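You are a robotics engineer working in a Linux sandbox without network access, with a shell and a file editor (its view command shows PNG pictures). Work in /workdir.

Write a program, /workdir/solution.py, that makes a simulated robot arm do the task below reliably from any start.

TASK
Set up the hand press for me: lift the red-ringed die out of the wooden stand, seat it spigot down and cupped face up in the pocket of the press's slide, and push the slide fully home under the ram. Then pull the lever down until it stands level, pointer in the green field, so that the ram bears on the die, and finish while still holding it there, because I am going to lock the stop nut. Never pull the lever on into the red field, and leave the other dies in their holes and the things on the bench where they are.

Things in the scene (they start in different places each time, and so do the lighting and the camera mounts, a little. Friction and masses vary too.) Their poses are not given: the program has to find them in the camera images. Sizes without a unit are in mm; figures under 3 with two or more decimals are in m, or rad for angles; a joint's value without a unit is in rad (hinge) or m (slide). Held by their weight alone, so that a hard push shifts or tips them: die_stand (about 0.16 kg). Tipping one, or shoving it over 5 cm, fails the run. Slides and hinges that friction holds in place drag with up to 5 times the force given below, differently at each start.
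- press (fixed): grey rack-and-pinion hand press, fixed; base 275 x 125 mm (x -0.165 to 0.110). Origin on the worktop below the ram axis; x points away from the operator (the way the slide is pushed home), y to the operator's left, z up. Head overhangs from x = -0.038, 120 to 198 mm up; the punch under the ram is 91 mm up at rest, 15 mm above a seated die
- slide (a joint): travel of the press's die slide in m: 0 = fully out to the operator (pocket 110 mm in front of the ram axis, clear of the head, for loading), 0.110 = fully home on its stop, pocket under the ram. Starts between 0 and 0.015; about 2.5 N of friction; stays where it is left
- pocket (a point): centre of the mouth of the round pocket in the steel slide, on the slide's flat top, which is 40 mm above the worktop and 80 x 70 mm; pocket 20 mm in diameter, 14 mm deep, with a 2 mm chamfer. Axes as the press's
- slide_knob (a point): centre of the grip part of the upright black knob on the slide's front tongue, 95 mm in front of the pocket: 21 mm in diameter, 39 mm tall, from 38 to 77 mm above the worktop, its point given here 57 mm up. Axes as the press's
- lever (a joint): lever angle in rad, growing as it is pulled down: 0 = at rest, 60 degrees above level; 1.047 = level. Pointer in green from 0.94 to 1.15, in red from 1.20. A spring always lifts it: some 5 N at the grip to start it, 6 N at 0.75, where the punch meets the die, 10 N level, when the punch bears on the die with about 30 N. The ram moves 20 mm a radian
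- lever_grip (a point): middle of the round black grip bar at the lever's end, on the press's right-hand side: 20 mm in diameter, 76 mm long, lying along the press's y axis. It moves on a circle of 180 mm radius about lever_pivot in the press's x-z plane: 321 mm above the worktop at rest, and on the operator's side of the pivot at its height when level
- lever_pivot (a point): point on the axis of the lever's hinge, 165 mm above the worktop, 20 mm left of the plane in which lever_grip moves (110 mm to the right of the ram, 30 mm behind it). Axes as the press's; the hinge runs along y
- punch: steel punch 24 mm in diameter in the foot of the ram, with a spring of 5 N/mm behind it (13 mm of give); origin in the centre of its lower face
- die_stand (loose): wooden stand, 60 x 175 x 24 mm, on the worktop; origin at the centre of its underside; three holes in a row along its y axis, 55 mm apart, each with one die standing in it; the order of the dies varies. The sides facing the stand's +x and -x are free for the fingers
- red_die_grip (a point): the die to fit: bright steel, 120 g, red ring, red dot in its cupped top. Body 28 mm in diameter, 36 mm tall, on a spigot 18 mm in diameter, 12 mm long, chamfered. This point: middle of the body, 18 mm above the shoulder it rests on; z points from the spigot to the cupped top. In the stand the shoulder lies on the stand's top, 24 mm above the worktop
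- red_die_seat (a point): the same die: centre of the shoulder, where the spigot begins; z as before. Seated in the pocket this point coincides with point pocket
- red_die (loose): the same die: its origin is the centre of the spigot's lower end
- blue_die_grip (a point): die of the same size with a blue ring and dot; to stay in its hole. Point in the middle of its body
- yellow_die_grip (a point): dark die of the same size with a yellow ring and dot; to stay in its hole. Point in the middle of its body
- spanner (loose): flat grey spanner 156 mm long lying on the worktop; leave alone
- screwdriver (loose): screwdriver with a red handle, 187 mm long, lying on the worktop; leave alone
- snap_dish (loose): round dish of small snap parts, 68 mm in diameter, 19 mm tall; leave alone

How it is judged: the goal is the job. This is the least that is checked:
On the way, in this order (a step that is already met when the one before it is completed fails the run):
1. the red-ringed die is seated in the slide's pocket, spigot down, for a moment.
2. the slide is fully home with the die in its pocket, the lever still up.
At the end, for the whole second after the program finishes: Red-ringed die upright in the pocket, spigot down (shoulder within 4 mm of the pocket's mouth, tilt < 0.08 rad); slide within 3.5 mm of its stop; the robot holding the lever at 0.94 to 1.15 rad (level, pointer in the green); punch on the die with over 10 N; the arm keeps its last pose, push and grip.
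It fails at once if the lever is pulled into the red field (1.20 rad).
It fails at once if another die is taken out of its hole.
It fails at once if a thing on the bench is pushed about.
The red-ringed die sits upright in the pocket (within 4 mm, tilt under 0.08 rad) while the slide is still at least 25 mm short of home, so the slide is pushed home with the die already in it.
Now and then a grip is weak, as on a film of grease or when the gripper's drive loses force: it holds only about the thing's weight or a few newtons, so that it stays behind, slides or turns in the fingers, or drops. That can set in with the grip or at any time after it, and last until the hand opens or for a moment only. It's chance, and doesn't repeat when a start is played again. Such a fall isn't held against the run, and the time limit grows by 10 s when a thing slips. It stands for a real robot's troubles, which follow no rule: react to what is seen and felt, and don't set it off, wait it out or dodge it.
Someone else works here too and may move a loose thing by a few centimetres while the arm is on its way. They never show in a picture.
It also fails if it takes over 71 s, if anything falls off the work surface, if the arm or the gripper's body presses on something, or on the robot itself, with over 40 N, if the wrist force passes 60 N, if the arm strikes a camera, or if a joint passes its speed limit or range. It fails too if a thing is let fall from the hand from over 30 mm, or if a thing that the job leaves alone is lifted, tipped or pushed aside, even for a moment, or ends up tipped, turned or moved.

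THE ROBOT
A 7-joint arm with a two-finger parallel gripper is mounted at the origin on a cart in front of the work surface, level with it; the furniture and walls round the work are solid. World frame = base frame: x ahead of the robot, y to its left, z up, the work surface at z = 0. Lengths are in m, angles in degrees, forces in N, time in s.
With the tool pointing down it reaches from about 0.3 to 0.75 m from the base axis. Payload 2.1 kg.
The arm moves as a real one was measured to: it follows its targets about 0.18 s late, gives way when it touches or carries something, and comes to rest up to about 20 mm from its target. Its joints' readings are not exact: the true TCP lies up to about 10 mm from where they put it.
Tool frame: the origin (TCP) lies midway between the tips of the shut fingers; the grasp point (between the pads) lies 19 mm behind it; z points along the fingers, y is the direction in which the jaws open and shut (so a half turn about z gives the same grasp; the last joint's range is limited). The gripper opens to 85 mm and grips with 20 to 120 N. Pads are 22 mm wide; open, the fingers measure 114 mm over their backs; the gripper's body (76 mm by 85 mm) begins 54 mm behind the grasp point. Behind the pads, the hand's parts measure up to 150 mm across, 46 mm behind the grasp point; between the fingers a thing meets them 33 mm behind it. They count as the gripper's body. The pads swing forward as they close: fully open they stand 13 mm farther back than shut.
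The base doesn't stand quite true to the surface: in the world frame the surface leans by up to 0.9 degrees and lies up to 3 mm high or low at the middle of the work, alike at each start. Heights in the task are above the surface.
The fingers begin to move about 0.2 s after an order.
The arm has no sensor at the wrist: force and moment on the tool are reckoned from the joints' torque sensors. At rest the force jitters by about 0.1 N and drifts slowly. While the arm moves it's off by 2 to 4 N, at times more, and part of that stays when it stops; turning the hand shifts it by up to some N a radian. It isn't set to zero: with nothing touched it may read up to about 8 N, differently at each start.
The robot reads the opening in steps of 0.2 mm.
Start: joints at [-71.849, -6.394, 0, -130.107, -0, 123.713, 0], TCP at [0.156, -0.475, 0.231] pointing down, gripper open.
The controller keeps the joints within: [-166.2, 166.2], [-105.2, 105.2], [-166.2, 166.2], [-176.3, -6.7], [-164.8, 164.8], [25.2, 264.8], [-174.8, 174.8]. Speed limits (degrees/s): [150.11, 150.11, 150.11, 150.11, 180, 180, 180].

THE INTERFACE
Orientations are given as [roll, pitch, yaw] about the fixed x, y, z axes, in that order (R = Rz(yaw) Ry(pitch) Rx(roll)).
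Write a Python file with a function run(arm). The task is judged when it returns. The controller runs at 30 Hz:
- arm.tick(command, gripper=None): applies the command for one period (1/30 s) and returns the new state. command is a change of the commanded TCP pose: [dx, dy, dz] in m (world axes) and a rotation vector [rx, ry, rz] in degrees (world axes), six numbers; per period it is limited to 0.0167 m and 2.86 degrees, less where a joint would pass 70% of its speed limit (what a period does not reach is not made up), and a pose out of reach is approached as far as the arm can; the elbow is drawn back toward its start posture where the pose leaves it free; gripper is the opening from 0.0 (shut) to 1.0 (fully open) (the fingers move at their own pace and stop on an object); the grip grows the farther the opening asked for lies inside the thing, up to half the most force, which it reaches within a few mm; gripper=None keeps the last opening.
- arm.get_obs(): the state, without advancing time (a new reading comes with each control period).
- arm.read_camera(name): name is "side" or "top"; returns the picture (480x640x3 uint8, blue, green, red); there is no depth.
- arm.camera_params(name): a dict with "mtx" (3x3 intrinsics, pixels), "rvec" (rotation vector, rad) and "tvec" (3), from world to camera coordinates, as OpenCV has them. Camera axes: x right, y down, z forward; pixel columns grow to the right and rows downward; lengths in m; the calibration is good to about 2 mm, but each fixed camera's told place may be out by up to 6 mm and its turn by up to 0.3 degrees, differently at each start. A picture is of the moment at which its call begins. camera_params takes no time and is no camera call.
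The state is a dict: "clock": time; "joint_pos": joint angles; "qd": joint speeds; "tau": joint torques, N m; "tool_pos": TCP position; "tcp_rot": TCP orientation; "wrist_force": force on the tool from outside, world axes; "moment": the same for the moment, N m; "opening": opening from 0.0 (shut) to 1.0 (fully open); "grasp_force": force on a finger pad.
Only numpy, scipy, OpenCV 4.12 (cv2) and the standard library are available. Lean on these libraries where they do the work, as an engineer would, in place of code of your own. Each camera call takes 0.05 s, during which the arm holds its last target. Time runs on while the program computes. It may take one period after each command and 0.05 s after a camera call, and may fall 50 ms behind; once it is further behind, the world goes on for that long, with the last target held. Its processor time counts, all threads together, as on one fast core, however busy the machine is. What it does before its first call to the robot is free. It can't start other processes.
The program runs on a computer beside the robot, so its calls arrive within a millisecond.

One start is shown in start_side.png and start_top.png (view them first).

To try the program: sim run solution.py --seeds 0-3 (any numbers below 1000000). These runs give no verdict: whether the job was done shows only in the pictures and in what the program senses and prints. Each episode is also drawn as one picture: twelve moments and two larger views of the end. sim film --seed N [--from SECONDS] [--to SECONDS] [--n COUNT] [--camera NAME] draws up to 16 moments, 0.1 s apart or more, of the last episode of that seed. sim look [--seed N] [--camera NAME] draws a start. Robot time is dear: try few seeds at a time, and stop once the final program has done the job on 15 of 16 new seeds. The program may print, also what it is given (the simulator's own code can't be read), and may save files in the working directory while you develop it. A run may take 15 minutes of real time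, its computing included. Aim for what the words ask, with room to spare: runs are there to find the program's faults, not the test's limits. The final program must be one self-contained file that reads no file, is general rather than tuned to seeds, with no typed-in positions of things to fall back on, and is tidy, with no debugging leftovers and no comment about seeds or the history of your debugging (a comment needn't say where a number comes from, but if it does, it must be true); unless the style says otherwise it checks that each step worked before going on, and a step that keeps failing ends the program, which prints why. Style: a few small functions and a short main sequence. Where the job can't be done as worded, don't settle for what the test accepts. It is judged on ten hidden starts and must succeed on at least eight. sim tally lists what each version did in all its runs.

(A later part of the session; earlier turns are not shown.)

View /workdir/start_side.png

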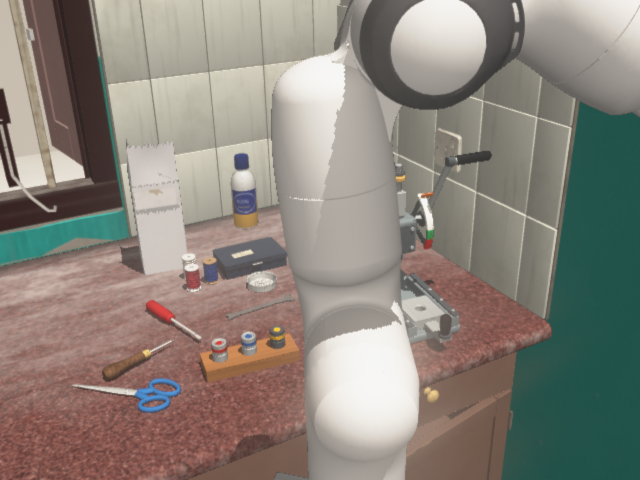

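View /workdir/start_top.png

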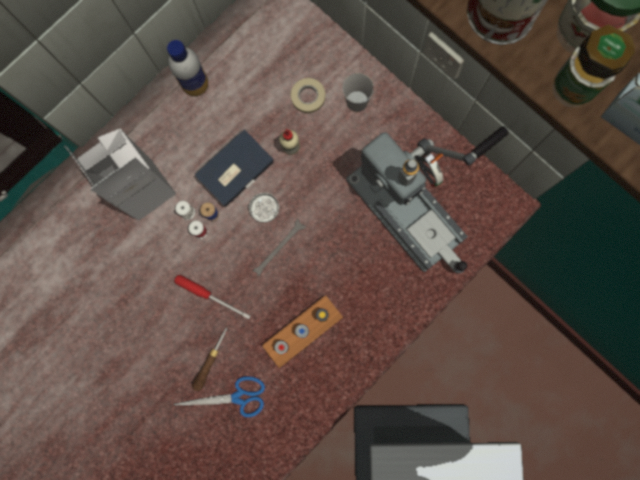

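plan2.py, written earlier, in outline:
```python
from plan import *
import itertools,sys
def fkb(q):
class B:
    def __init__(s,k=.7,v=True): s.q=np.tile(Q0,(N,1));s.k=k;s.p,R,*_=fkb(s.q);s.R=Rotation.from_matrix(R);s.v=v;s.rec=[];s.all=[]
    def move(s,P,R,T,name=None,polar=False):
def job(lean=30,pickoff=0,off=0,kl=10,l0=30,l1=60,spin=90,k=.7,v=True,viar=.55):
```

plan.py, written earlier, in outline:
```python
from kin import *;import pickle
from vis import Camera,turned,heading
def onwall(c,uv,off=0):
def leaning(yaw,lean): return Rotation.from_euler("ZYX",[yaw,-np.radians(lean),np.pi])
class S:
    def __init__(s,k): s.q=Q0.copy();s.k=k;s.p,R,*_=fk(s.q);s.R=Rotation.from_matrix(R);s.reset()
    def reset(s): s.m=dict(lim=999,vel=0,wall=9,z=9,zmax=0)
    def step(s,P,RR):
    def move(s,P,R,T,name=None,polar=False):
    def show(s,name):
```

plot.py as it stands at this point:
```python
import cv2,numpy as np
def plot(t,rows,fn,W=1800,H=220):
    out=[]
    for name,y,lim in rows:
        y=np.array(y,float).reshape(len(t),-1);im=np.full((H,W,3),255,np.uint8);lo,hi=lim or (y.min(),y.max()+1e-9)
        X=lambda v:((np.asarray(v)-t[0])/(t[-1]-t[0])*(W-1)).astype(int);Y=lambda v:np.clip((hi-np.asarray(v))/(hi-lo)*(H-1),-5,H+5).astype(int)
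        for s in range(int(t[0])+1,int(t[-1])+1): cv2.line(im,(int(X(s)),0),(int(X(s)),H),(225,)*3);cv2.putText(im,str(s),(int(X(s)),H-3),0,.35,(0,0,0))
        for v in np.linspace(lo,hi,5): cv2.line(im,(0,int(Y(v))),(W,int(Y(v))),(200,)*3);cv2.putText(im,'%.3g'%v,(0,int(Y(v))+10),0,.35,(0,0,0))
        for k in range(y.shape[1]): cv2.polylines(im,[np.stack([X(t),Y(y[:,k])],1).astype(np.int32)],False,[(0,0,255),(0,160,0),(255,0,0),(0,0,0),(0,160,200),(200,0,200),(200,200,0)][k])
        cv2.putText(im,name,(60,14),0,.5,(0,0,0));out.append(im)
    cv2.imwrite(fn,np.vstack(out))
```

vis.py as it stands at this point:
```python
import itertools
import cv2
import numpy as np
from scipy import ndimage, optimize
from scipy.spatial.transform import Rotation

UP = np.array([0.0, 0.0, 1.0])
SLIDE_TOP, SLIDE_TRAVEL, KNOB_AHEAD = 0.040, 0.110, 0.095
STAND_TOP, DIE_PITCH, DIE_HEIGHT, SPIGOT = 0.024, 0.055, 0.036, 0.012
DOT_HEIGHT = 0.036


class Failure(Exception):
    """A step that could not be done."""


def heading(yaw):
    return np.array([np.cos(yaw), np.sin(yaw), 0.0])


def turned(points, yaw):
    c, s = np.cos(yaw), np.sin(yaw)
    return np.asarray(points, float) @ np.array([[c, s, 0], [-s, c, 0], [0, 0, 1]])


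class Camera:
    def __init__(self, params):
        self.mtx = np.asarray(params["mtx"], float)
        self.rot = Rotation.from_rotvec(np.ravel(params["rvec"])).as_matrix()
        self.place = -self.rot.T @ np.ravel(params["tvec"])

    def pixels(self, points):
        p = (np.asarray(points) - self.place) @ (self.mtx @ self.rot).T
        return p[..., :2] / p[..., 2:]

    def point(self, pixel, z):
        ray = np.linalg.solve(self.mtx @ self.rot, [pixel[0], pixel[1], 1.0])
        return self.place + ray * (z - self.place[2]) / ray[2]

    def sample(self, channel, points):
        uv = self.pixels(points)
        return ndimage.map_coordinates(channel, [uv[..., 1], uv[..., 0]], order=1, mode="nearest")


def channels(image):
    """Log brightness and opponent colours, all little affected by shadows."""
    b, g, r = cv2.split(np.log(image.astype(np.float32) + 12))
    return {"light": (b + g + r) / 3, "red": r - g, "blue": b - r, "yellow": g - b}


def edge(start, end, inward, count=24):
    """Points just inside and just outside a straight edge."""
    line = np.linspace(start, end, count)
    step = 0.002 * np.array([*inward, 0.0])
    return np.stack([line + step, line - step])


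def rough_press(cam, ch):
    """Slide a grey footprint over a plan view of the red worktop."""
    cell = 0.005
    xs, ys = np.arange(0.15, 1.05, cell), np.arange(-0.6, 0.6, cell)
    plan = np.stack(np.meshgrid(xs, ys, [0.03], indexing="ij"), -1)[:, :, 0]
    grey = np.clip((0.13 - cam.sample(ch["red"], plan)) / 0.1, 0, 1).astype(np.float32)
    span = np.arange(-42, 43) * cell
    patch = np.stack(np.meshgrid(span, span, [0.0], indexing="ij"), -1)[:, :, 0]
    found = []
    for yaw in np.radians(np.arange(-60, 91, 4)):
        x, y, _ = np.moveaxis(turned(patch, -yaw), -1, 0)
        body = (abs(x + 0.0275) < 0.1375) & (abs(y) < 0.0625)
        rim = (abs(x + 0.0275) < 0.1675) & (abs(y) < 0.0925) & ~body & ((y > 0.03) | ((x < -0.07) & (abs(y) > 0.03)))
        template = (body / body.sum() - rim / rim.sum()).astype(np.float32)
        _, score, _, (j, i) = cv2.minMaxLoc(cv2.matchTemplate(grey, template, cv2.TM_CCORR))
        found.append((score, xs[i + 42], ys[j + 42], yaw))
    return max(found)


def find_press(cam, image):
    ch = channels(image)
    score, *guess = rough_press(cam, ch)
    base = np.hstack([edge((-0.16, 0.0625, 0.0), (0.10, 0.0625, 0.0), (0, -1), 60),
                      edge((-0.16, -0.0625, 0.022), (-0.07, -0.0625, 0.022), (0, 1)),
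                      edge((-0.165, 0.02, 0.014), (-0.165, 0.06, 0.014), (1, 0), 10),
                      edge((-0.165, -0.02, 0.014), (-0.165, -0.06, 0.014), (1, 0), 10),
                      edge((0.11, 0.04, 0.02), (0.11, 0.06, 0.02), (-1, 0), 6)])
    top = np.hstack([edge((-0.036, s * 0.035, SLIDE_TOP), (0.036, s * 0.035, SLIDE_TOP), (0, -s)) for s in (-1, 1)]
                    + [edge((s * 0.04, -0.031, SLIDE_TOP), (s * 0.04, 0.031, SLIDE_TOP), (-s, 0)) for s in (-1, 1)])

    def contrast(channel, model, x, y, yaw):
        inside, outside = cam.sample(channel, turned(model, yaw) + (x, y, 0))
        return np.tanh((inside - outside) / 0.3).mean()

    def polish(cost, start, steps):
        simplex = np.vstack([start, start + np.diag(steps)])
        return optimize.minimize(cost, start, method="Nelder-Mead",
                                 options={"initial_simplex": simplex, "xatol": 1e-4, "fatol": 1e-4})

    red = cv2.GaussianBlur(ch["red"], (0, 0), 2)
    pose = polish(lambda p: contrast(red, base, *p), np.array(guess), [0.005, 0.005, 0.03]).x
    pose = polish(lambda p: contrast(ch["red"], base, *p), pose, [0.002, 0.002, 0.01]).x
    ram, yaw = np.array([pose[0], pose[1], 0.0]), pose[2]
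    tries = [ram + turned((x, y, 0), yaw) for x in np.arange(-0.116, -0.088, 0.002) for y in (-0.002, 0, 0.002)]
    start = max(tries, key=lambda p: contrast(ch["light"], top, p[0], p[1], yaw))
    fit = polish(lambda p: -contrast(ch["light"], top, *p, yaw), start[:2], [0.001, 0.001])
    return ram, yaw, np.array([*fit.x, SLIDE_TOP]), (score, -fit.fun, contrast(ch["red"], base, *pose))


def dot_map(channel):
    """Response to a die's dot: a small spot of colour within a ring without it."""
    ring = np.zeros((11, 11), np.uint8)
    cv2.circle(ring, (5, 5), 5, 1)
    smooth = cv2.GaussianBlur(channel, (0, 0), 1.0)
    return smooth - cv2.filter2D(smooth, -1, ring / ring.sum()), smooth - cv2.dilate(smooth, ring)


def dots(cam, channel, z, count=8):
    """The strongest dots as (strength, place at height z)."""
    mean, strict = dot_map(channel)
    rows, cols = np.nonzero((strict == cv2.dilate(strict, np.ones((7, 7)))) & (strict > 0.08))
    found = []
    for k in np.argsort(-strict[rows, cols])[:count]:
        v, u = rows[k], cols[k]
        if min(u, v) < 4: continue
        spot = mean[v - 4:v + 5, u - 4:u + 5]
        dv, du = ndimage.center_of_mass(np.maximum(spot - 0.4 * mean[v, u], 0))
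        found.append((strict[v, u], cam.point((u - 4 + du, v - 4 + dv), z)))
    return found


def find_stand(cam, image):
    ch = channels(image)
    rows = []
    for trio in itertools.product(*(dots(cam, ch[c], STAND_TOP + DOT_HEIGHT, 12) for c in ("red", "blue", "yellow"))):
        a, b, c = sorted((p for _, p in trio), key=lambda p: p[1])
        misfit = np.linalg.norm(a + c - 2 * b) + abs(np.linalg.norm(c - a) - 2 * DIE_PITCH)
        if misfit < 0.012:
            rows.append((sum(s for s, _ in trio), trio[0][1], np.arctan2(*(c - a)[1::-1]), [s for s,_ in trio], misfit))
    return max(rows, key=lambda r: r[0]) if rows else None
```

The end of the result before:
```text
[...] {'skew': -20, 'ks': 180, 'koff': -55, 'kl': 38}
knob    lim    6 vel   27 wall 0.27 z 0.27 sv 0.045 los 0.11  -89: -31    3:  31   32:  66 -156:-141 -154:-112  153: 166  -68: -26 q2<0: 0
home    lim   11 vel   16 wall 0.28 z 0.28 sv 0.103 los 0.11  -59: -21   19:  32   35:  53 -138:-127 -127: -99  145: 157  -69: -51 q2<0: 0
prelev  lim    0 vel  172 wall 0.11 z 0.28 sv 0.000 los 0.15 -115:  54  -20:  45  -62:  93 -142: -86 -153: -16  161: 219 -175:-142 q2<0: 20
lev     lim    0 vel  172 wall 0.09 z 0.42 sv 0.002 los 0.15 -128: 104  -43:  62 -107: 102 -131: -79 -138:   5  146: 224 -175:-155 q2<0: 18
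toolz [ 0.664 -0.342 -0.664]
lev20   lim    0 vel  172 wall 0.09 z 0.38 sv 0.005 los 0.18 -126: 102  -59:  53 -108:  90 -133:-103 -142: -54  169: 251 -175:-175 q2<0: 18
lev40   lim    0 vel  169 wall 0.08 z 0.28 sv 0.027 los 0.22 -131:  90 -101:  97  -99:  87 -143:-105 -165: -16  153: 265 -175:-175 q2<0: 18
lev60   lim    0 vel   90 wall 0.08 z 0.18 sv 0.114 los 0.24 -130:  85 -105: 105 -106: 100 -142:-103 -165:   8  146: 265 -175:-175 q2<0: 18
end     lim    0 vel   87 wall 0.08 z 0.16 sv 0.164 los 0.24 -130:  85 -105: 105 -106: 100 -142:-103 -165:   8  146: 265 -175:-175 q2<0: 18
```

```bash
cd /workdir; cat > p5.py <<'E'
from plan2 import *
from multiprocessing import Pool
def f(a):
  l0,l1,hd=a;o=[]
  for k in (.35,.9):
    s=B(k,False)
    s.move(np.array([.54,.0,.3]),LN(YAW*0,0),3,'via',True)
    s.move(F(-.24,0,.055),LN(YAW,0),3,'knob');s.move(F(-.115,0,.055),s.R,3,'home')
    def lev(a,lean,back=0):
        e=np.radians(60-a);R=LN(YAW,lean)*Rotation.from_euler('x',np.radians(hd)-YAW)*Rotation.from_euler('z',90,degrees=True)
        return F(.03-.18*np.cos(e),-.122,.165+.18*np.sin(e))+(.022-back)*R.apply([0,0,1]),R
    s.move(F(-.17,0,.12),s.R,1)
    s.move(*lev(0,l0,.06),3,'prelev');s.move(*lev(0,l0),2,'lev')
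    for b in (20,40,60): s.move(*lev(b,l0+b/60*(l1-l0)),1.2,'lev%d'%b)
    s.move(s.p,s.R,2,'end');m=np.array(s.all)[3:].min(0);q=np.degrees(s.q)
    o.append('lim %3.0f vel %3.0f wall %.3f z %.2f sv %.3f q5 %4.0f:%4.0f q6 %3.0f:%3.0f'%(m[0],-m[1],m[2],m[3],m[4],q[:,4].min(),q[:,4].max(),q[:,5].min(),q[:,5].max()))
  return str(a).ljust(15)+' || '.join(o)
for r in Pool(4).map(f,list(itertools.product((40,50),(45,60,75),(28,33,38,43)))):print(r)
E
OMP_NUM_THREADS=1 python3 p5.py
cat > shelf.py <<'E'
from plan import *
import cv2,glob
fs=sorted(glob.glob('data/probe*'));D=[pickle.load(open(f,'rb'))['top'] for f in fs]
p=D[0][0];cam=Camera(p);im0=D[0][1]
sift=cv2.SIFT_create(contrastThreshold=.015);mask=np.zeros((480,640),np.uint8);cv2.fillPoly(mask,[np.array([(0,260),(300,0),(540,205),(280,479),(0,479)])],255)
m2=np.zeros_like(mask);cv2.fillPoly(m2,[np.array([(430,0),(640,0),(640,165)])],255)
k0,d0=sift.detectAndCompute(im0,mask);k2,d2=sift.detectAndCompute(im0,m2);rays={}
for i in range(7,67):
    im=cv2.imread(f'pics/look_{i}.png');k,dd=sift.detectAndCompute(im,None)
    mt=lambda d:[a for a,b in cv2.BFMatcher().knnMatch(d,dd,2) if a.distance<.65*b.distance]
    m=mt(d0);X=np.array([cam.point(k0[a.queryIdx].pt,0) for a in m]);U=np.array([k[a.trainIdx].pt for a in m])
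    ok,rv,tv,inl=cv2.solvePnPRansac(X,U,p['mtx'],None,p['rvec'].copy().reshape(3,1),p['tvec'].copy().reshape(3,1),True,300,1.0)
    c=Camera(dict(mtx=p['mtx'],rvec=rv,tvec=tv))
    for a in mt(d2):
        r=c.point(k[a.trainIdx].pt,0)-c.place;rays.setdefault(a.queryIdx,[]).append((c.place,r/np.linalg.norm(r)))
o=[]
for j,v in rays.items():
    if len(v)>25:
        M=[np.eye(3)-np.outer(r,r) for _,r in v];X=np.linalg.solve(sum(M),sum(m@c for m,(c,_) in zip(M,v)));o.append([X[2],(X-W0)@WN,*k2[j].pt])
print(np.array(sorted(o))[:14])
E
python3 shelf.py
```

```text
(40, 45, 28)   lim  39 vel  37 wall 0.144 z 0.31 sv 0.070 q5   20: 103 q6 158:194 || lim  39 vel  35 wall 0.144 z 0.29 sv 0.078 q5   -3: 103 q6 158:193
(40, 45, 33)   lim  40 vel  30 wall 0.123 z 0.34 sv 0.088 q5   58:  88 q6 152:179 || lim  40 vel  30 wall 0.123 z 0.34 sv 0.092 q5   41:  88 q6 153:182
(40, 45, 38)   lim  40 vel  29 wall 0.100 z 0.34 sv 0.120 q5   58:  78 q6 147:166 || lim  40 vel  29 wall 0.100 z 0.34 sv 0.120 q5   59:  78 q6 147:165
(40, 45, 43)   lim  40 vel  29 wall 0.072 z 0.34 sv 0.139 q5   53:  72 q6 141:158 || lim  40 vel  30 wall 0.072 z 0.34 sv 0.137 q5   53:  72 q6 141:158
(40, 60, 28)   lim  37 vel  63 wall 0.144 z 0.27 sv 0.059 q5    5: 120 q6 143:200 || lim  37 vel  66 wall 0.144 z 0.24 sv 0.035 q5  -20: 120 q6 143:203
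(40, 60, 33)   lim  38 vel  40 wall 0.123 z 0.29 sv 0.104 q5   94: 109 q6 140:154 || lim  38 vel  41 wall 0.123 z 0.29 sv 0.101 q5   95: 110 q6 140:151
(40, 60, 38)   lim  40 vel  33 wall 0.100 z 0.29 sv 0.124 q5   84: 100 q6 136:151 || lim  40 vel  34 wall 0.100 z 0.29 sv 0.121 q5   85: 100 q6 136:149
(40, 60, 43)   lim  40 vel  29 wall 0.072 z 0.29 sv 0.137 q5   75:  92 q6 132:148 || lim  40 vel  30 wall 0.072 z 0.29 sv 0.134 q5   76:  92 q6 132:146
(40, 75, 28)   lim  16 vel  78 wall 0.144 z 0.22 sv 0.062 q5   -8: 126 q6 125:201 || lim  21 vel  75 wall 0.144 z 0.19 sv 0.077 q5  -30: 126 q6 125:205
(40, 75, 33)   lim  36 vel  58 wall 0.123 z 0.23 sv 0.102 q5  104: 118 q6 123:137 || lim  36 vel  59 wall 0.123 z 0.23 sv 0.100 q5  105: 118 q6 124:135
(40, 75, 38)   lim  38 vel  47 wall 0.100 z 0.23 sv 0.122 q5   95: 110 q6 122:136 || lim  38 vel  48 wall 0.100 z 0.23 sv 0.119 q5   96: 109 q6 122:133
(40, 75, 43)   lim  40 vel  41 wall 0.072 z 0.23 sv 0.135 q5   86: 101 q6 120:134 || lim  40 vel  41 wall 0.072 z 0.23 sv 0.133 q5   87: 101 q6 120:132
(50, 45, 28)   lim  39 vel  42 wall 0.135 z 0.34 sv 0.068 q5   79: 103 q6 158:174 || lim  39 vel  42 wall 0.135 z 0.34 sv 0.072 q5   80: 103 q6 158:171
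(50, 45, 33)   lim  40 vel  39 wall 0.116 z 0.34 sv 0.098 q5   68:  88 q6 152:169 || lim  40 vel  39 wall 0.116 z 0.34 sv 0.099 q5   68:  88 q6 152:169
(50, 45, 38)   lim  40 vel  36 wall 0.094 z 0.34 sv 0.124 q5   60:  78 q6 147:163 || lim  40 vel  36 wall 0.094 z 0.34 sv 0.123 q5   59:  78 q6 147:164
(50, 45, 43)   lim  40 vel  34 wall 0.070 z 0.34 sv 0.138 q5   54:  72 q6 141:157 || lim  40 vel  35 wall 0.070 z 0.34 sv 0.136 q5   53:  72 q6 141:157
(50, 60, 28)   lim  37 vel  42 wall 0.135 z 0.29 sv 0.090 q5  106: 120 q6 143:153 || lim  37 vel  42 wall 0.135 z 0.29 sv 0.087 q5  106: 120 q6 143:152
(50, 60, 33)   lim  38 vel  39 wall 0.116 z 0.29 sv 0.112 q5   95: 110 q6 140:152 || lim  38 vel  39 wall 0.116 z 0.29 sv 0.110 q5   95: 110 q6 140:151
(50, 60, 38)   lim  40 vel  36 wall 0.094 z 0.29 sv 0.128 q5   85: 100 q6 136:149 || lim  40 vel  36 wall 0.094 z 0.29 sv 0.126 q5   85: 100 q6 136:148
(50, 60, 43)   lim  40 vel  34 wall 0.070 z 0.29 sv 0.138 q5   76:  92 q6 132:146 || lim  40 vel  35 wall 0.070 z 0.29 sv 0.136 q5   76:  92 q6 132:145
(50, 75, 28)   lim  34 vel  55 wall 0.135 z 0.23 sv 0.089 q5  114: 126 q6 125:136 || lim  34 vel  57 wall 0.135 z 0.23 sv 0.086 q5  114: 126 q6 125:135
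(50, 75, 33)   lim  36 vel  43 wall 0.116 z 0.23 sv 0.112 q5  105: 118 q6 123:135 || lim  36 vel  44 wall 0.116 z 0.23 sv 0.110 q5  105: 118 q6 124:134
(50, 75, 38)   lim  38 vel  36 wall 0.094 z 0.23 sv 0.128 q5   96: 110 q6 122:134 || lim  38 vel  37 wall 0.094 z 0.23 sv 0.126 q5   96: 109 q6 122:133
(50, 75, 43)   lim  40 vel  34 wall 0.070 z 0.23 sv 0.138 q5   87: 102 q6 120:133 || lim  40 vel  35 wall 0.070 z 0.23 sv 0.136 q5   87: 101 q6 120:132
[[  0.817   0.199 469.995  29.388]
 [  0.822   0.175 504.974  28.822]
 [  0.824   0.198 481.769  34.683]
 [  0.828   0.173 510.194  28.78 ]
 [  0.828   0.169 622.632 122.095]
 [  0.829   0.178 502.786  26.985]
 [  0.831   0.17  618.478 118.48 ]
 [  0.831   0.195 484.73   29.305]
 [  0.831   0.197 478.342  26.436]
 [  0.855   0.191 495.691  19.842]
 [  0.858   0.195 499.307  24.999]
 [  0.861   0.184 509.479  20.056]
 [  0.863   0.177 513.719  13.494]
 [  0.864   0.168 558.592  40.2  ]]
```

```bash
cd /workdir; python3 -c "
from vis import *;import pickle
L,PI,pt,*_=pickle.load(open('data/p2.pkl','rb'));cam=Camera(pt);T=[];U=[]
for tag,o,im,_ in PI[2:6]:
    R=Rotation.from_euler('xyz',o['tcp_rot'],degrees=True);c=cam.pixels(o['tool_pos']).round().astype(int)-[10,-5];k=7
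    crop=lambda a:cv2.resize(a[c[1]-35:c[1]+35,c[0]-35:c[0]+35],None,fx=k,fy=k,interpolation=cv2.INTER_CUBIC)
    z=crop(im);U.append(cv2.cvtColor(crop(np.clip(channels(im)['red']*500+50,0,255).astype('u1')),8))
    w=o['opening']*.0425;b=.013*o['opening']**2
    for s in(-1,1):
        P=np.array([(x,s*(w+y),zz-b) for x in(-.011,.011) for y in(0,.007) for zz in(0,-.0375)])
        h=cv2.convexHull(((cam.pixels(o['tool_pos']+R.apply(P))-c+35.5)*k).astype('i4'));cv2.polylines(z,[h],True,(0,255,0));cv2.polylines(U[-1],[h],True,(0,255,0))
    T.append(z)
cv2.imwrite('data/m.png',np.vstack([np.hstack(T),np.hstack(U)]))
"
```

View /workdir/data/m.png

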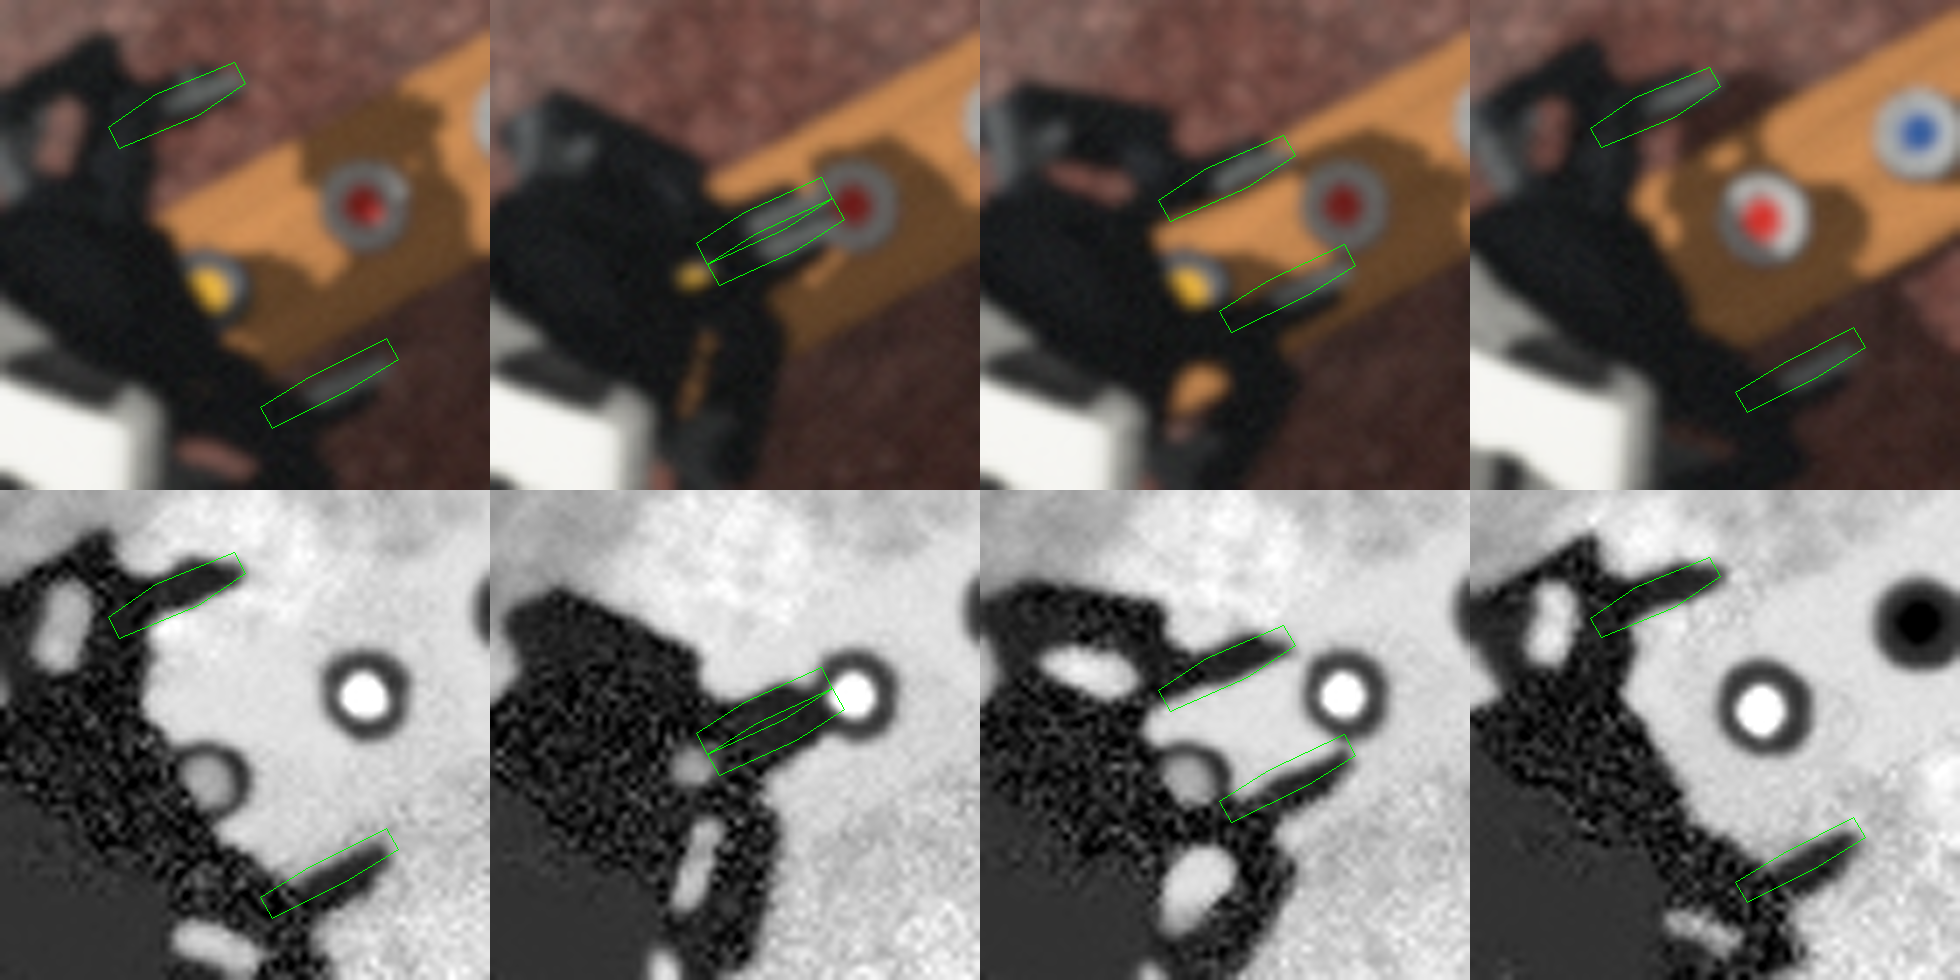

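```bash
cd /workdir; cat > solution.py <<'E'
"""Set up the hand press: seat the red die, push the slide home, hold the lever level.

The top camera finds the press, the die and the hand's own fingers. The hand leans while it handles
the die, so that the camera keeps the die's red dot in view. Heights and stops are found by touch.
"""
import itertools
from collections import deque

import cv2
import numpy as np
from scipy import ndimage, optimize
from scipy.spatial.transform import Rotation

# The things (m, rad); the press's points are in its own frame
STAND_TOP, DIE_PITCH = 0.024, 0.055
DIE_WIDTH, DIE_HEIGHT, SPIGOT = 0.028, 0.036, 0.012
SLIDE_TOP, KNOB_AHEAD, KNOB_RADIUS, KNOB_MIDDLE = 0.040, 0.095, 0.0105, 0.057
LEVER_CENTRE = np.array([0.030, -0.130, 0.165])
LEVER_RADIUS, LEVER_LEVEL, BAR_WIDTH = 0.180, 1.047, 0.020

# The robot
PERIOD, LAG_TICKS = 1 / 30, 6
FULL_OPENING, PAD_HALF_WIDTH, GRASP_DEPTH, PAD_SWING = 0.085, 0.011, 0.019, 0.013

# How the hand is held. The headings keep the wrist off the wall and away from its singular poses.
DIE_LEAN, DIE_OPENING = np.radians(37), 0.046
PICK_HEADING = np.radians(-188)     # from the direction of the row of dies
SEAT_HEADING = np.radians(-53)      # from the press's x axis
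LEVER_HEADING = np.radians(36)      # from the bearing of the lever's grip
LEVER_LEANS = np.radians([48, 74])  # with the lever at rest and level

UP = np.array([0.0, 0.0, 1.0])
TRIES = 4


class Failure(Exception):
    """A step that could not be done."""


def turned(points, yaw):
    """Points turned about the vertical."""
    c, s = np.cos(yaw), np.sin(yaw)
    return np.asarray(points, float) @ np.array([[c, s, 0], [-s, c, 0], [0, 0, 1]])


def level(vector):
    return vector * (1, 1, 0)


def hand_pose(heading, lean=0.0, spin=0.0):
    """Fingers pointing down and, by lean, along heading; without spin the jaws lie across it."""
    return Rotation.from_euler("ZYX", [heading, -lean, np.pi]) * Rotation.from_euler("z", spin)


# ---------------------------------------------------------------- seeing

class Camera:
    """The top camera. Its pictures come as log brightness and colour ratios, which shadows hardly change."""

    def __init__(self, arm):
        params = arm.camera_params("top")
        rot = Rotation.from_rotvec(np.ravel(params["rvec"])).as_matrix()
        self.arm = arm
        self.projection = np.asarray(params["mtx"], float) @ rot
        self.place = -rot.T @ np.ravel(params["tvec"])

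    def look(self):
        b, g, r = cv2.split(cv2.log(self.arm.read_camera("top").astype(np.float32) + 12))
        return {"light": (b + g + r) / 3, "red": r - g, "blue": b - r, "yellow": g - b}

    def point(self, pixel, z):
        ray = np.linalg.solve(self.projection, [*pixel, 1.0])
        return self.place + ray * (z - self.place[2]) / ray[2]

    def sample(self, channel, points):
        u, v, w = np.moveaxis((points - self.place) @ self.projection.T, -1, 0)
        return ndimage.map_coordinates(channel, [v / w, u / w], order=1, mode="nearest")


def grid(xs, ys, z):
    return np.stack(np.meshgrid(xs, ys, [z], indexing="ij"), -1)[:, :, 0]


def edge(start, end, inward, count=24):
    """Points just inside and just outside a straight edge."""
    line, step = np.linspace(start, end, count), 0.002 * np.array([*inward, 0.0])
    return np.stack([line + step, line - step])


def polish(cost, start, steps):
    simplex = np.vstack([start, start + np.diag(steps)])
    return optimize.minimize(cost, start, method="Nelder-Mead",
                             options={"initial_simplex": simplex, "xatol": 1e-4, "fatol": 1e-4})


def rough_press(cam, view):
    """Match the grey base against a plan of the red worktop: (score, x, y, yaw)."""
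    cell, half = 0.005, 42
    xs, ys = np.arange(0.15, 1.05, cell), np.arange(-0.6, 0.6, cell)
    grey = np.clip((0.13 - cam.sample(view["red"], grid(xs, ys, 0.03))) / 0.1, 0, 1).astype(np.float32)
    span = np.arange(-half, half + 1) * cell
    found = []
    for yaw in np.radians(np.arange(-60, 91, 4)):
        x, y, _ = np.moveaxis(turned(grid(span, span, 0.0), -yaw), -1, 0)
        base = (abs(x + 0.0275) < 0.1375) & (abs(y) < 0.0625)
        rim = (abs(x + 0.0275) < 0.1675) & (abs(y) < 0.0925) & ~base
        rim &= (y > 0.03) | ((x < -0.07) & (y < -0.03))     # head, lever and tongue cover the rest
        template = (base / base.sum() - rim / rim.sum()).astype(np.float32)
        _, score, _, (j, i) = cv2.minMaxLoc(cv2.matchTemplate(grey, template, cv2.TM_CCORR))
        found.append((score, xs[i + half], ys[j + half], yaw))
    return max(found)


class Press:
    """Where the press stands (origin, yaw) and where its pocket is, fitted to the edges of base and slide."""

    BASE = np.hstack([edge((-0.16, 0.0625, 0.0), (0.10, 0.0625, 0.0), (0, -1), 60),
                      edge((-0.16, -0.0625, 0.022), (-0.07, -0.0625, 0.022), (0, 1)),
                      edge((-0.165, 0.02, 0.014), (-0.165, 0.06, 0.014), (1, 0), 10),
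                      edge((-0.165, -0.02, 0.014), (-0.165, -0.06, 0.014), (1, 0), 10),
                      edge((0.11, 0.04, 0.02), (0.11, 0.06, 0.02), (-1, 0), 6)])
    SLIDE = np.hstack([edge((-0.036, 0.035, SLIDE_TOP), (0.036, 0.035, SLIDE_TOP), (0, -1)),
                       edge((-0.036, -0.035, SLIDE_TOP), (0.036, -0.035, SLIDE_TOP), (0, 1)),
                       edge((0.04, -0.031, SLIDE_TOP), (0.04, 0.031, SLIDE_TOP), (-1, 0)),
                       edge((-0.04, -0.031, SLIDE_TOP), (-0.04, 0.031, SLIDE_TOP), (1, 0))])

    def __init__(self, cam, view):
        def contrast(channel, model, x, y, yaw):
            inside, outside = cam.sample(channel, turned(model, yaw) + (x, y, 0))
            return np.tanh((inside - outside) / 0.3).mean()

        def slide_misfit(xy):
            return -contrast(view["light"], self.SLIDE, *xy, self.yaw)

        score, *pose = rough_press(cam, view)
        blurred = cv2.GaussianBlur(view["red"], (0, 0), 2)
        pose = polish(lambda p: contrast(blurred, self.BASE, *p), np.array(pose), [0.005, 0.005, 0.03]).x
        pose = polish(lambda p: contrast(view["red"], self.BASE, *p), pose, [0.002, 0.002, 0.01]).x
        self.origin, self.yaw = level(pose), pose[2]
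        start = min((self.at(x, 0, 0)[:2] for x in np.arange(-0.116, -0.088, 0.002)), key=slide_misfit)
        slide = polish(slide_misfit, start, [0.001, 0.001])
        if score < 0.7 or slide.fun > -0.2:
            raise Failure("I cannot make out the press and its slide")
        self.pocket = np.array([*slide.x, SLIDE_TOP])
        self.forward = turned((1, 0, 0), self.yaw)

    def at(self, x, y, z):
        return self.origin + turned((x, y, z), self.yaw)


def find_dots(cam, channel, z):
    """Places, at height z, of small spots of a colour ringed by less of it, the clearest first."""
    ring = cv2.circle(np.zeros((11, 11), np.uint8), (5, 5), 5, 1)
    smooth = cv2.GaussianBlur(channel, (0, 0), 1.0)
    clarity = smooth - cv2.dilate(smooth, ring)
    peaks = np.argwhere(((clarity == cv2.dilate(clarity, np.ones((7, 7)))) & (clarity > 0.25))[4:-4, 4:-4])
    places = []
    for v, u in sorted(peaks, key=lambda p: -clarity[tuple(p + 4)])[:10]:
        floor = smooth[v + 4, u + 4] - 0.55 * clarity[v + 4, u + 4]
        dv, du = ndimage.center_of_mass(np.maximum(smooth[v:v + 9, u:u + 9] - floor, 0))
        places.append(cam.point((u + du, v + dv), z))
    return places


def find_stand(cam, view):
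    """The red die's shoulder and the direction, leftward, of the row of three dies."""
    dots = [find_dots(cam, view[colour], STAND_TOP + DIE_HEIGHT) for colour in ("red", "blue", "yellow")]
    for trio in itertools.product(*dots):
        a, b, c = sorted(trio, key=lambda p: p[1])
        if np.linalg.norm(a + c - 2 * b) + abs(np.linalg.norm(c - a) - 2 * DIE_PITCH) < 0.012:
            return trio[0] - DIE_HEIGHT * UP, np.arctan2(c[1] - a[1], c[0] - a[0])
    raise Failure("I cannot see the row of three dies")


def see_die(cam, near, within):
    """The shoulder of the upright red die, taken to be at the height of near; None if it isn't there."""
    shoulders = (dot - DIE_HEIGHT * UP for dot in find_dots(cam, cam.look()["red"], near[2] + DIE_HEIGHT))
    return next((p for p in shoulders if np.linalg.norm(p - near) < within), None)


def see_finger_error(cam, robot):
    """How far the open grey fingers, seen over the red worktop, lie from where the joints put them."""
    along, across = robot.rot.apply(UP), robot.rot.apply((0, 1, 0))
    ahead = level(along) / np.linalg.norm(level(along))
    upper = np.cross(along, np.cross(UP, along)) / np.linalg.norm(level(along))
    pairs = []
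    for side in (-1, 1):
        tip = robot.pos - PAD_SWING * along + PAD_HALF_WIDTH * upper + side * (FULL_OPENING / 2 + 0.0035) * across
        for back in (0.006, 0.010, 0.014, 0.018):
            pairs += [(tip - back * ahead, tip - back * ahead + gap * across) for gap in (-0.008, 0.008)]
        pairs += [(tip - gap * ahead, tip + gap * ahead) for gap in (0.002, 0.003, 0.004, 0.005)]
    span = np.arange(-0.026, 0.0261, 0.001)
    shifts = grid(span, span, 0.0).reshape(-1, 3)
    red = cam.sample(np.clip(cam.look()["red"] / 0.2, 0, 1), np.array(pairs) + shifts[:, None, None])
    score = (red[..., 1] - red[..., 0]).mean(axis=1)
    return shifts[score > 0.95 * score.max()].mean(axis=0) if score.max() > 0.45 else None


# ---------------------------------------------------------------- moving

class Robot:
    """Follows a goal pose, with an integral trim against the arm's sag and friction.

    Positions are in the camera's frame, with heights above the worktop, as far as calibrated.
    """

    def __init__(self, arm):
        self.arm, self.state = arm, arm.get_obs()
        self.offset, self.trim, self.rot_trim = np.zeros(3), np.zeros(3), np.zeros(3)
        self.goal, self.goal_rot = self.pos, self.rot
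        self.sent, self.sent_rot = self.pos, self.rot
        self.past_goals = deque([(self.pos, self.rot)] * LAG_TICKS, LAG_TICKS)
        self.forces = deque([self.state["wrist_force"]], 4)

    @property
    def pos(self):
        return self.state["tool_pos"] + self.offset

    @property
    def rot(self):
        return Rotation.from_euler("xyz", self.state["tcp_rot"], degrees=True)

    @property
    def force(self):
        return np.mean(self.forces, axis=0)

    @property
    def opening(self):
        return self.state["opening"] * FULL_OPENING

    def calibrate(self, error):
        """Take note that the hand really is at pos + error."""
        self.offset = self.offset + error
        self.goal = self.goal + error

    def tick(self, gain=0.0, axes=None, opening=None):
        """One period. The trim acts on the whole pose, or only on the position within the projection axes."""
        goal = self.goal - self.offset
        due, due_rot = self.past_goals[0]
        self.past_goals.append((goal, self.goal_rot))
        error = due - self.state["tool_pos"]
        self.trim = np.clip(self.trim + gain * PERIOD * (error if axes is None else axes @ error), -0.03, 0.03)
        if axes is None:
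            self.rot_trim = np.clip(self.rot_trim + gain * PERIOD * (due_rot * self.rot.inv()).as_rotvec(), -0.1, 0.1)
        target, target_rot = goal + self.trim, Rotation.from_rotvec(self.rot_trim) * self.goal_rot
        command = [*(target - self.sent), *(target_rot * self.sent_rot.inv()).as_rotvec(degrees=True)]
        self.state = self.arm.tick(command, None if opening is None else opening / FULL_OPENING)
        self.sent, self.sent_rot = target, target_rot
        self.forces.append(self.state["wrist_force"])

    def wait(self, seconds, **how):
        for _ in range(round(seconds / PERIOD)):
            self.tick(**how)

    def move(self, pos, rot=None, speed=0.22, opening=None):
        """A straight move through free space."""
        start, start_rot, free = self.goal, self.goal_rot, self.force
        turn = np.zeros(3) if rot is None else (rot * start_rot.inv()).as_rotvec()
        seconds = max(0.3 + np.linalg.norm(pos - start) / speed, np.linalg.norm(turn) / 0.85)
        for share in eased(seconds):
            self.goal = start + share * (pos - start)
            self.goal_rot = Rotation.from_rotvec(share * turn) * start_rot
            self.tick(1.0, opening=opening)
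            if np.linalg.norm(self.force - free) > 30:
                self.give_way()
                raise Failure("the hand ran into something")

    def settle(self, tolerance=0.001):
        """Wait for the hand to reach its goal, or to get as near as friction lets it."""
        self.wait(0.3, gain=2.0)
        for _ in range(45):
            if np.linalg.norm(self.goal - self.pos) < tolerance:
                return
            self.tick(2.0)

    def feel(self, direction, distance, force, speed=0.02, free=None):
        """Move along direction until something pushes back with force; False if nothing did."""
        free = self.force if free is None else free
        start, aside = self.pos, np.eye(3) - np.outer(direction, direction)
        for _ in range(round((distance + 0.04) / speed / PERIOD)):
            resistance = (free - self.force) @ direction
            if resistance > force:
                return True
            if (self.pos - start) @ direction > distance:
                break
            self.goal = self.goal + direction * speed * PERIOD
            self.tick(2.0 if resistance < 3 else 0.0, aside)
        return False

    def give_way(self, keep=0.0):
        """Stop pushing: make the present place the goal, or one that is keep of the way to the old goal."""
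        self.goal = self.pos + keep * (self.goal - self.pos)
        self.past_goals.extend([(self.goal - self.offset, self.goal_rot)] * LAG_TICKS)

    def grip(self, opening):
        """Move the fingers and wait until they stop."""
        self.wait(0.35, opening=opening)
        for _ in range(30):
            before = self.opening
            self.wait(0.1)
            if abs(self.opening - before) < 0.0003:
                return

    def holds(self, width):
        return abs(self.opening - width) < 0.004


def eased(seconds):
    share = np.linspace(0, 1, round(seconds / PERIOD) + 1)[1:]
    return share * share * (3 - 2 * share)


# ---------------------------------------------------------------- the job

def calibrate_hand(robot, cam, die, rot):
    """Stand off from the die and tie the arm's readings to the camera."""
    for back in np.linspace(0.06, 0.12, TRIES):
        robot.move(die + 0.035 * UP - back * rot.apply(UP), rot)
        robot.settle(0.003)
        error = see_finger_error(cam, robot)
        if error is not None:
            robot.calibrate(error)
            return
    raise Failure("I cannot make out the fingers in the picture")


def grasp_die(robot, cam, die, rot):
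    """Grip the upright die near die. Returns where its shoulder is, and whether the hand has it."""
    along = rot.apply(UP)
    past_axis = 0.016 * level(along)
    tip_height = PAD_HALF_WIDTH * np.sin(DIE_LEAN) - 0.002      # of the TCP, with the pads' corners down
    for _ in range(2 * TRIES):
        seen = see_die(cam, die, 0.08)
        if seen is None:
            robot.move(die + 0.06 * UP - 0.12 * along, rot)
            robot.settle(0.005)
            continue
        arrived = np.linalg.norm(robot.goal - (seen + past_axis + 0.058 * UP)) < 0.003
        die = seen
        if arrived:
            break
        robot.move(die + past_axis + 0.058 * UP, rot, opening=DIE_OPENING)
        robot.settle(0.002)
    else:
        raise Failure("I cannot see the red die standing upright")

    touched = robot.feel(-UP, 0.075, 6, speed=0.03)
    robot.give_way()
    height_error = die[2] + tip_height - robot.pos[2]
    seen = see_die(cam, die, 0.005)
    if not touched or abs(height_error) > 0.02 or seen is None:
        return die, False
    robot.calibrate(height_error * UP)
    robot.move(seen + past_axis + (tip_height + 0.005) * UP)
    robot.settle(0.0015)
    robot.grip(0.0)
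    seen = see_die(cam, die, 0.01)
    return (die, False) if seen is None else (seen, robot.holds(DIE_WIDTH) and robot.state["grasp_force"] > 12)


def let_go(robot):
    robot.grip(DIE_OPENING)
    robot.move(robot.goal + 0.025 * UP - 0.04 * robot.goal_rot.apply(UP))


def seat_die(robot, cam, press, die):
    """Carry the gripped die from die to the pocket and press it in. True if it went down to its shoulder."""
    in_hand = robot.rot.inv().apply(die - robot.pos)
    rot = hand_pose(press.yaw + SEAT_HEADING, DIE_LEAN, np.pi)
    seated = press.pocket - rot.apply(in_hand)
    robot.move(robot.goal + 0.07 * UP, speed=0.12)
    if not robot.holds(DIE_WIDTH):
        return False
    robot.move(seated + 0.055 * UP, rot)
    for shift in [(0, 0), (0, 0), (1, 0), (-1, 0), (0, 1), (0, -1), (2, 0), (-2, 0)]:
        robot.move(level(robot.goal) + (seated[2] + SPIGOT + 0.012) * UP, speed=0.06)
        robot.settle()
        reckoned = robot.pos + robot.rot.apply(in_hand)
        seen = see_die(cam, reckoned, 0.025)
        if seen is None or not robot.holds(DIE_WIDTH):
            return False
        aim = press.pocket + turned((*shift, 0), press.yaw + SEAT_HEADING) * 0.0035
        robot.move(level(robot.pos + aim - seen) + robot.goal[2] * UP)
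        robot.settle(0.0007)
        robot.feel(-UP, 0.035, 11)
        robot.wait(0.3)
        error = seated - robot.pos
        robot.give_way(0.3)
        robot.wait(0.2)
        if error[2] > -SPIGOT / 2:
            robot.calibrate(np.clip(error, -0.005, 0.005))
            return robot.holds(DIE_WIDTH)
    raise Failure("the die does not go into the pocket")


def fit_die(robot, cam, press, die, row):
    rot = hand_pose(row + PICK_HEADING, DIE_LEAN, np.pi)
    robot.move(press.at(-0.2, 0.07, 0.27), hand_pose(press.yaw), speed=0.28)
    calibrate_hand(robot, cam, die, rot)
    for _ in range(TRIES):
        die, gripped = grasp_die(robot, cam, die, rot)
        placed = gripped and seat_die(robot, cam, press, die)
        let_go(robot)
        robot.wait(0.2)
        if placed and see_die(cam, press.pocket, 0.003) is not None:
            return
        print("The die is not in the pocket yet; trying again.")
        on_slide = see_die(cam, press.pocket, 0.03)
        if on_slide is not None:
            die, rot = on_slide, hand_pose(press.yaw + SEAT_HEADING, DIE_LEAN, np.pi)
    raise Failure("I could not get the die into the pocket")


def push_slide_home(robot, press):
    """Push the knob with the groove between the nearly shut fingers, until the slide meets its stop."""
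    groove = 0.010
    reach = PAD_HALF_WIDTH + np.sqrt(KNOB_RADIUS ** 2 - (groove / 2) ** 2)
    behind = level(press.pocket) - (KNOB_AHEAD + reach + 0.018) * press.forward + (KNOB_MIDDLE - 0.003) * UP
    home = press.at(-KNOB_AHEAD - reach, 0, behind[2])
    for _ in range(TRIES):
        robot.move(behind + 0.06 * UP, hand_pose(press.yaw), opening=groove)
        robot.move(behind, speed=0.1)
        robot.settle(0.002)
        free = robot.force
        stopped = (robot.feel(press.forward, (home - behind) @ press.forward - 0.02, 22, 0.05, free)
                   or robot.feel(press.forward, 0.035, 22, 0.02, free))
        short = (home - robot.pos) @ press.forward
        robot.give_way()
        robot.move(robot.goal - 0.025 * press.forward)
        robot.move(robot.goal - 0.02 * press.forward + 0.07 * UP)
        if stopped and abs(short) < 0.011:
            return
        print(f"The push ended {short * 1000:.0f} mm short of where the stop should be; trying again.")
    raise Failure("the slide does not go home")


def lever_pose(press, angle):
    """TCP and orientation that hold the lever's grip at angle, and the direction in which the grip moves."""
    rise = LEVER_LEVEL - angle
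    bar = press.at(*(LEVER_CENTRE + LEVER_RADIUS * np.array([-np.cos(rise), 0, np.sin(rise)]))) 
    rest = press.at(*LEVER_CENTRE) - LEVER_RADIUS * np.cos(LEVER_LEVEL) * press.forward
    skew = np.arctan2(rest[1], rest[0]) + LEVER_HEADING - press.yaw
    rot = (hand_pose(press.yaw, np.interp(angle, [0, LEVER_LEVEL], LEVER_LEANS))
           * Rotation.from_euler("XZ", [skew, np.pi / 2]))
    return bar + GRASP_DEPTH * rot.apply(UP), rot, -np.sin(rise) * press.forward - np.cos(rise) * UP


def pull_lever(robot, press):
    """Grip the lever and bring it level, the upper finger bearing on the bar."""
    at_rest, rot, _ = lever_pose(press, 0.0)
    stand_off = at_rest - 0.065 * rot.apply(UP)
    robot.move(press.at(-0.21, -0.07, 0.27), Rotation.concatenate([robot.goal_rot, rot]).mean())
    for _ in range(TRIES):
        robot.move(stand_off, rot, opening=FULL_OPENING)
        robot.move(at_rest, speed=0.08)
        robot.settle(0.002)
        free = robot.force
        robot.grip(0.0)
        if robot.holds(BAR_WIDTH):
            for share in [*eased(4.0), *[1.0] * 36]:
                pos, robot.goal_rot, onward = lever_pose(press, share * LEVER_LEVEL)
                yielded = max(robot.opening - BAR_WIDTH, 0) / 2     # the lever forces a weak grip open
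                robot.goal = pos + yielded * onward
                robot.tick(1.5, np.outer(onward, onward))
            if robot.opening > BAR_WIDTH - 0.004 and (robot.force - free)[2] > 3:
                return
        print("The lever is not in the hand; trying again.")
        robot.give_way()
        robot.move(robot.goal - 0.07 * robot.goal_rot.apply(UP))
    raise Failure("I could not hold the lever down")


def run(arm):
    robot, cam = Robot(arm), Camera(arm)
    try:
        view = cam.look()
        press = Press(cam, view)
        fit_die(robot, cam, press, *find_stand(cam, view))
        push_slide_home(robot, press)
        pull_lever(robot, press)
        print("The die is seated, the slide is home and I am holding the lever level.")
    except Failure as why:
        print(f"Stopped: {why}.")
E
cat > tail.py <<'E'

# ---- development recorder
_run=run
def run(arm):
    import pickle,time,traceback,os
    LOG=[];PICS=[];EV=[];R=[]
    class W:
        def __getattr__(s,n): return getattr(arm,n)
        def tick(s,c,g=None):
            o=arm.tick(c,g);r=R[0];LOG.append(dict(o,goal=r.goal-r.offset,trim=r.trim,off=r.offset));return o
        def read_camera(s,n):
            im=arm.read_camera(n);PICS.append((arm.get_obs(),im));return im
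    def wrap(o,n,show=True):
        f=o[n] if isinstance(o,dict) else getattr(o,n)
        def g(*a,**k):
            v=f(*a,**k);t=arm.get_obs()['clock']
            if n=='__init__': R.append(a[0]);return
            m=lambda x:np.round(np.asarray(x)*1e3,1).tolist()
            if n=='see_die': s=None if v is None else m(v-a[1])[:2]
            elif n=='calibrate': s=m(a[1])
            elif n=='feel': s=(v,m(a[0].pos),np.round(a[0].force,1).tolist())
            elif n=='grip': s=(m(a[0].opening),round(a[0].state['grasp_force']))
            elif n=='push_slide_home': s='maxx %.1f'%(1e3*max((l['tool_pos']+l['off']-a[1].origin)@a[1].forward for l in LOG[-120:]))
            elif n=='pull_lever': s=(m(a[0].pos-a[0].goal),np.round(a[0].force,1).tolist(),m(a[0].opening));EV.append(('press',a[1].origin,a[1].yaw,a[1].pocket))
            else: s=''
            EV.append('%.1f %s %s'%(t,n,s));return v
        if isinstance(o,dict): o[n]=g
        else: setattr(o,n,g)
    for n in('see_die','push_slide_home','pull_lever'):wrap(globals(),n)
    for n in('__init__','calibrate','feel','grip'):wrap(Robot,n)
    try:_run(W())
    except Exception: traceback.print_exc()
    end=[arm.read_camera(n) for n in('top','side')]
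    print(' | '.join(e for e in EV if isinstance(e,str)))
    fn='data/run_%d.pkl'%(time.time()*1000%1e9+len(LOG));print(fn)
    pickle.dump(dict(LOG=LOG,PICS=PICS,EV=EV,end=end,top=arm.camera_params('top'),side=arm.camera_params('side')),open(fn,'wb'))
E
cat > show.py <<'E'
from plot import *;import pickle,sys,glob,os
from vis import Camera
fn=sys.argv[1] if len(sys.argv)>1 else max(glob.glob('data/run_*'),key=os.path.getmtime)
d=pickle.load(open(fn,'rb'));L=d['LOG']
if len(sys.argv)>2: L=[l for l in L if float(sys.argv[2])<l['clock']<float(sys.argv[3])]
g=lambda k:np.array([l[k] for l in L]);t=g('clock')
plot(t,[('err',(g('tool_pos')-np.roll(g('goal'),6,0))*1e3,(-10,10)),('trim',g('trim')*1e3,(-20,20)),('z',(g('tool_pos')+g('off'))[:,2]*1e3,(0,160)),('F',g('wrist_force'),(-24,24)),('open,gf',np.c_[g('opening')*85,g('grasp_force')],(0,100)),('q',g('joint_pos'),(-180,220))],'data/pl.png')
cam=Camera(d['top']);T=[]
for o,im in d['PICS'][1:]:
    c=np.clip(cam.pixels(o['tool_pos']).round().astype(int),50,430);z=cv2.resize(im[c[1]-50:c[1]+50,c[0]-50:c[0]+50],None,fx=3.8,fy=3.8,interpolation=cv2.INTER_CUBIC);cv2.putText(z,'%.1f'%o['clock'],(5,20),0,.6,(0,255,255));T.append(z)
while len(T)%5:T.append(T[0]*0)
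cv2.imwrite('data/m.png',np.vstack([np.hstack(T[i:i+5]) for i in range(0,len(T),5)]))
E
cat > p6.py <<'E'
from plan2 import *
for k in(.35,.9):
    s=B(k);h=ROW+np.radians(-188);R=LN(h,37,180)
    s.move(F(-.2,.07,.27),LN(YAW,0),2.6,'via')
    s.move(DIE+[0,0,.01]-.06*R.apply([0,0,1]),R,2.2,'hover');s.move(DIE,s.R,6,'pick')
    s.move(DIE+[0,0,.06],s.R,1);s.move(F(-.1,0,.1),LN(YAW+np.radians(-53),37,180),1.6,'pocket');s.move(F(-.1,0,.05),s.R,5,'seat')
E
OMP_NUM_THREADS=1 python3 p6.py
```

```text
via     lim   24 vel   38 wall 0.17 z 0.51 sv 0.157 los 0.03  -32: -25  -21:  -8   28:  40 -136:-124    5:  13  117: 118  -54: -20 q2<0: 60
hover   lim   37 vel   88 wall 0.28 z 0.33 sv 0.067 los 0.08   -4:  24   20:  41   41:  61 -132: -97  -60: -47   89: 115  -41: -19 q2<0: 0
pick    lim   42 vel    7 wall 0.52 z 0.27 sv 0.121 los 0.09    2:  29   22:  38   30:  45 -134:-104  -66: -44  100: 121  -38: -20 q2<0: 0
pocket  lim   32 vel   85 wall 0.27 z 0.28 sv 0.073 los 0.11  -28: -12   11:  21   18:  31 -138:-126 -119: -87  152: 175  -75: -62 q2<0: 0
seat    lim   38 vel   10 wall 0.27 z 0.27 sv 0.074 los 0.11  -48: -17   21:  30   30:  44 -136:-124 -126: -98  148: 162  -68: -53 q2<0: 0
via     lim   24 vel   37 wall 0.17 z 0.51 sv 0.156 los 0.03  -34: -26  -22:  -8   30:  40 -136:-124    5:  14  117: 118  -55: -20 q2<0: 60
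hover   lim   37 vel   96 wall 0.28 z 0.33 sv 0.061 los 0.09   -2:  27   18:  38   37:  58 -132: -97  -59: -44   91: 116  -41: -21 q2<0: 0
pick    lim   42 vel   10 wall 0.53 z 0.27 sv 0.125 los 0.09    3:  29   22:  38   29:  44 -134:-104  -66: -44  100: 121  -38: -20 q2<0: 0
pocket  lim   32 vel   85 wall 0.27 z 0.28 sv 0.081 los 0.11  -33: -16   12:  21   25:  33 -138:-127 -117: -87  151: 173  -76: -63 q2<0: 0
seat    lim   38 vel   18 wall 0.27 z 0.27 sv 0.082 los 0.11  -51: -18   21:  31   31:  46 -136:-124 -125: -98  148: 161  -69: -53 q2<0: 0
```

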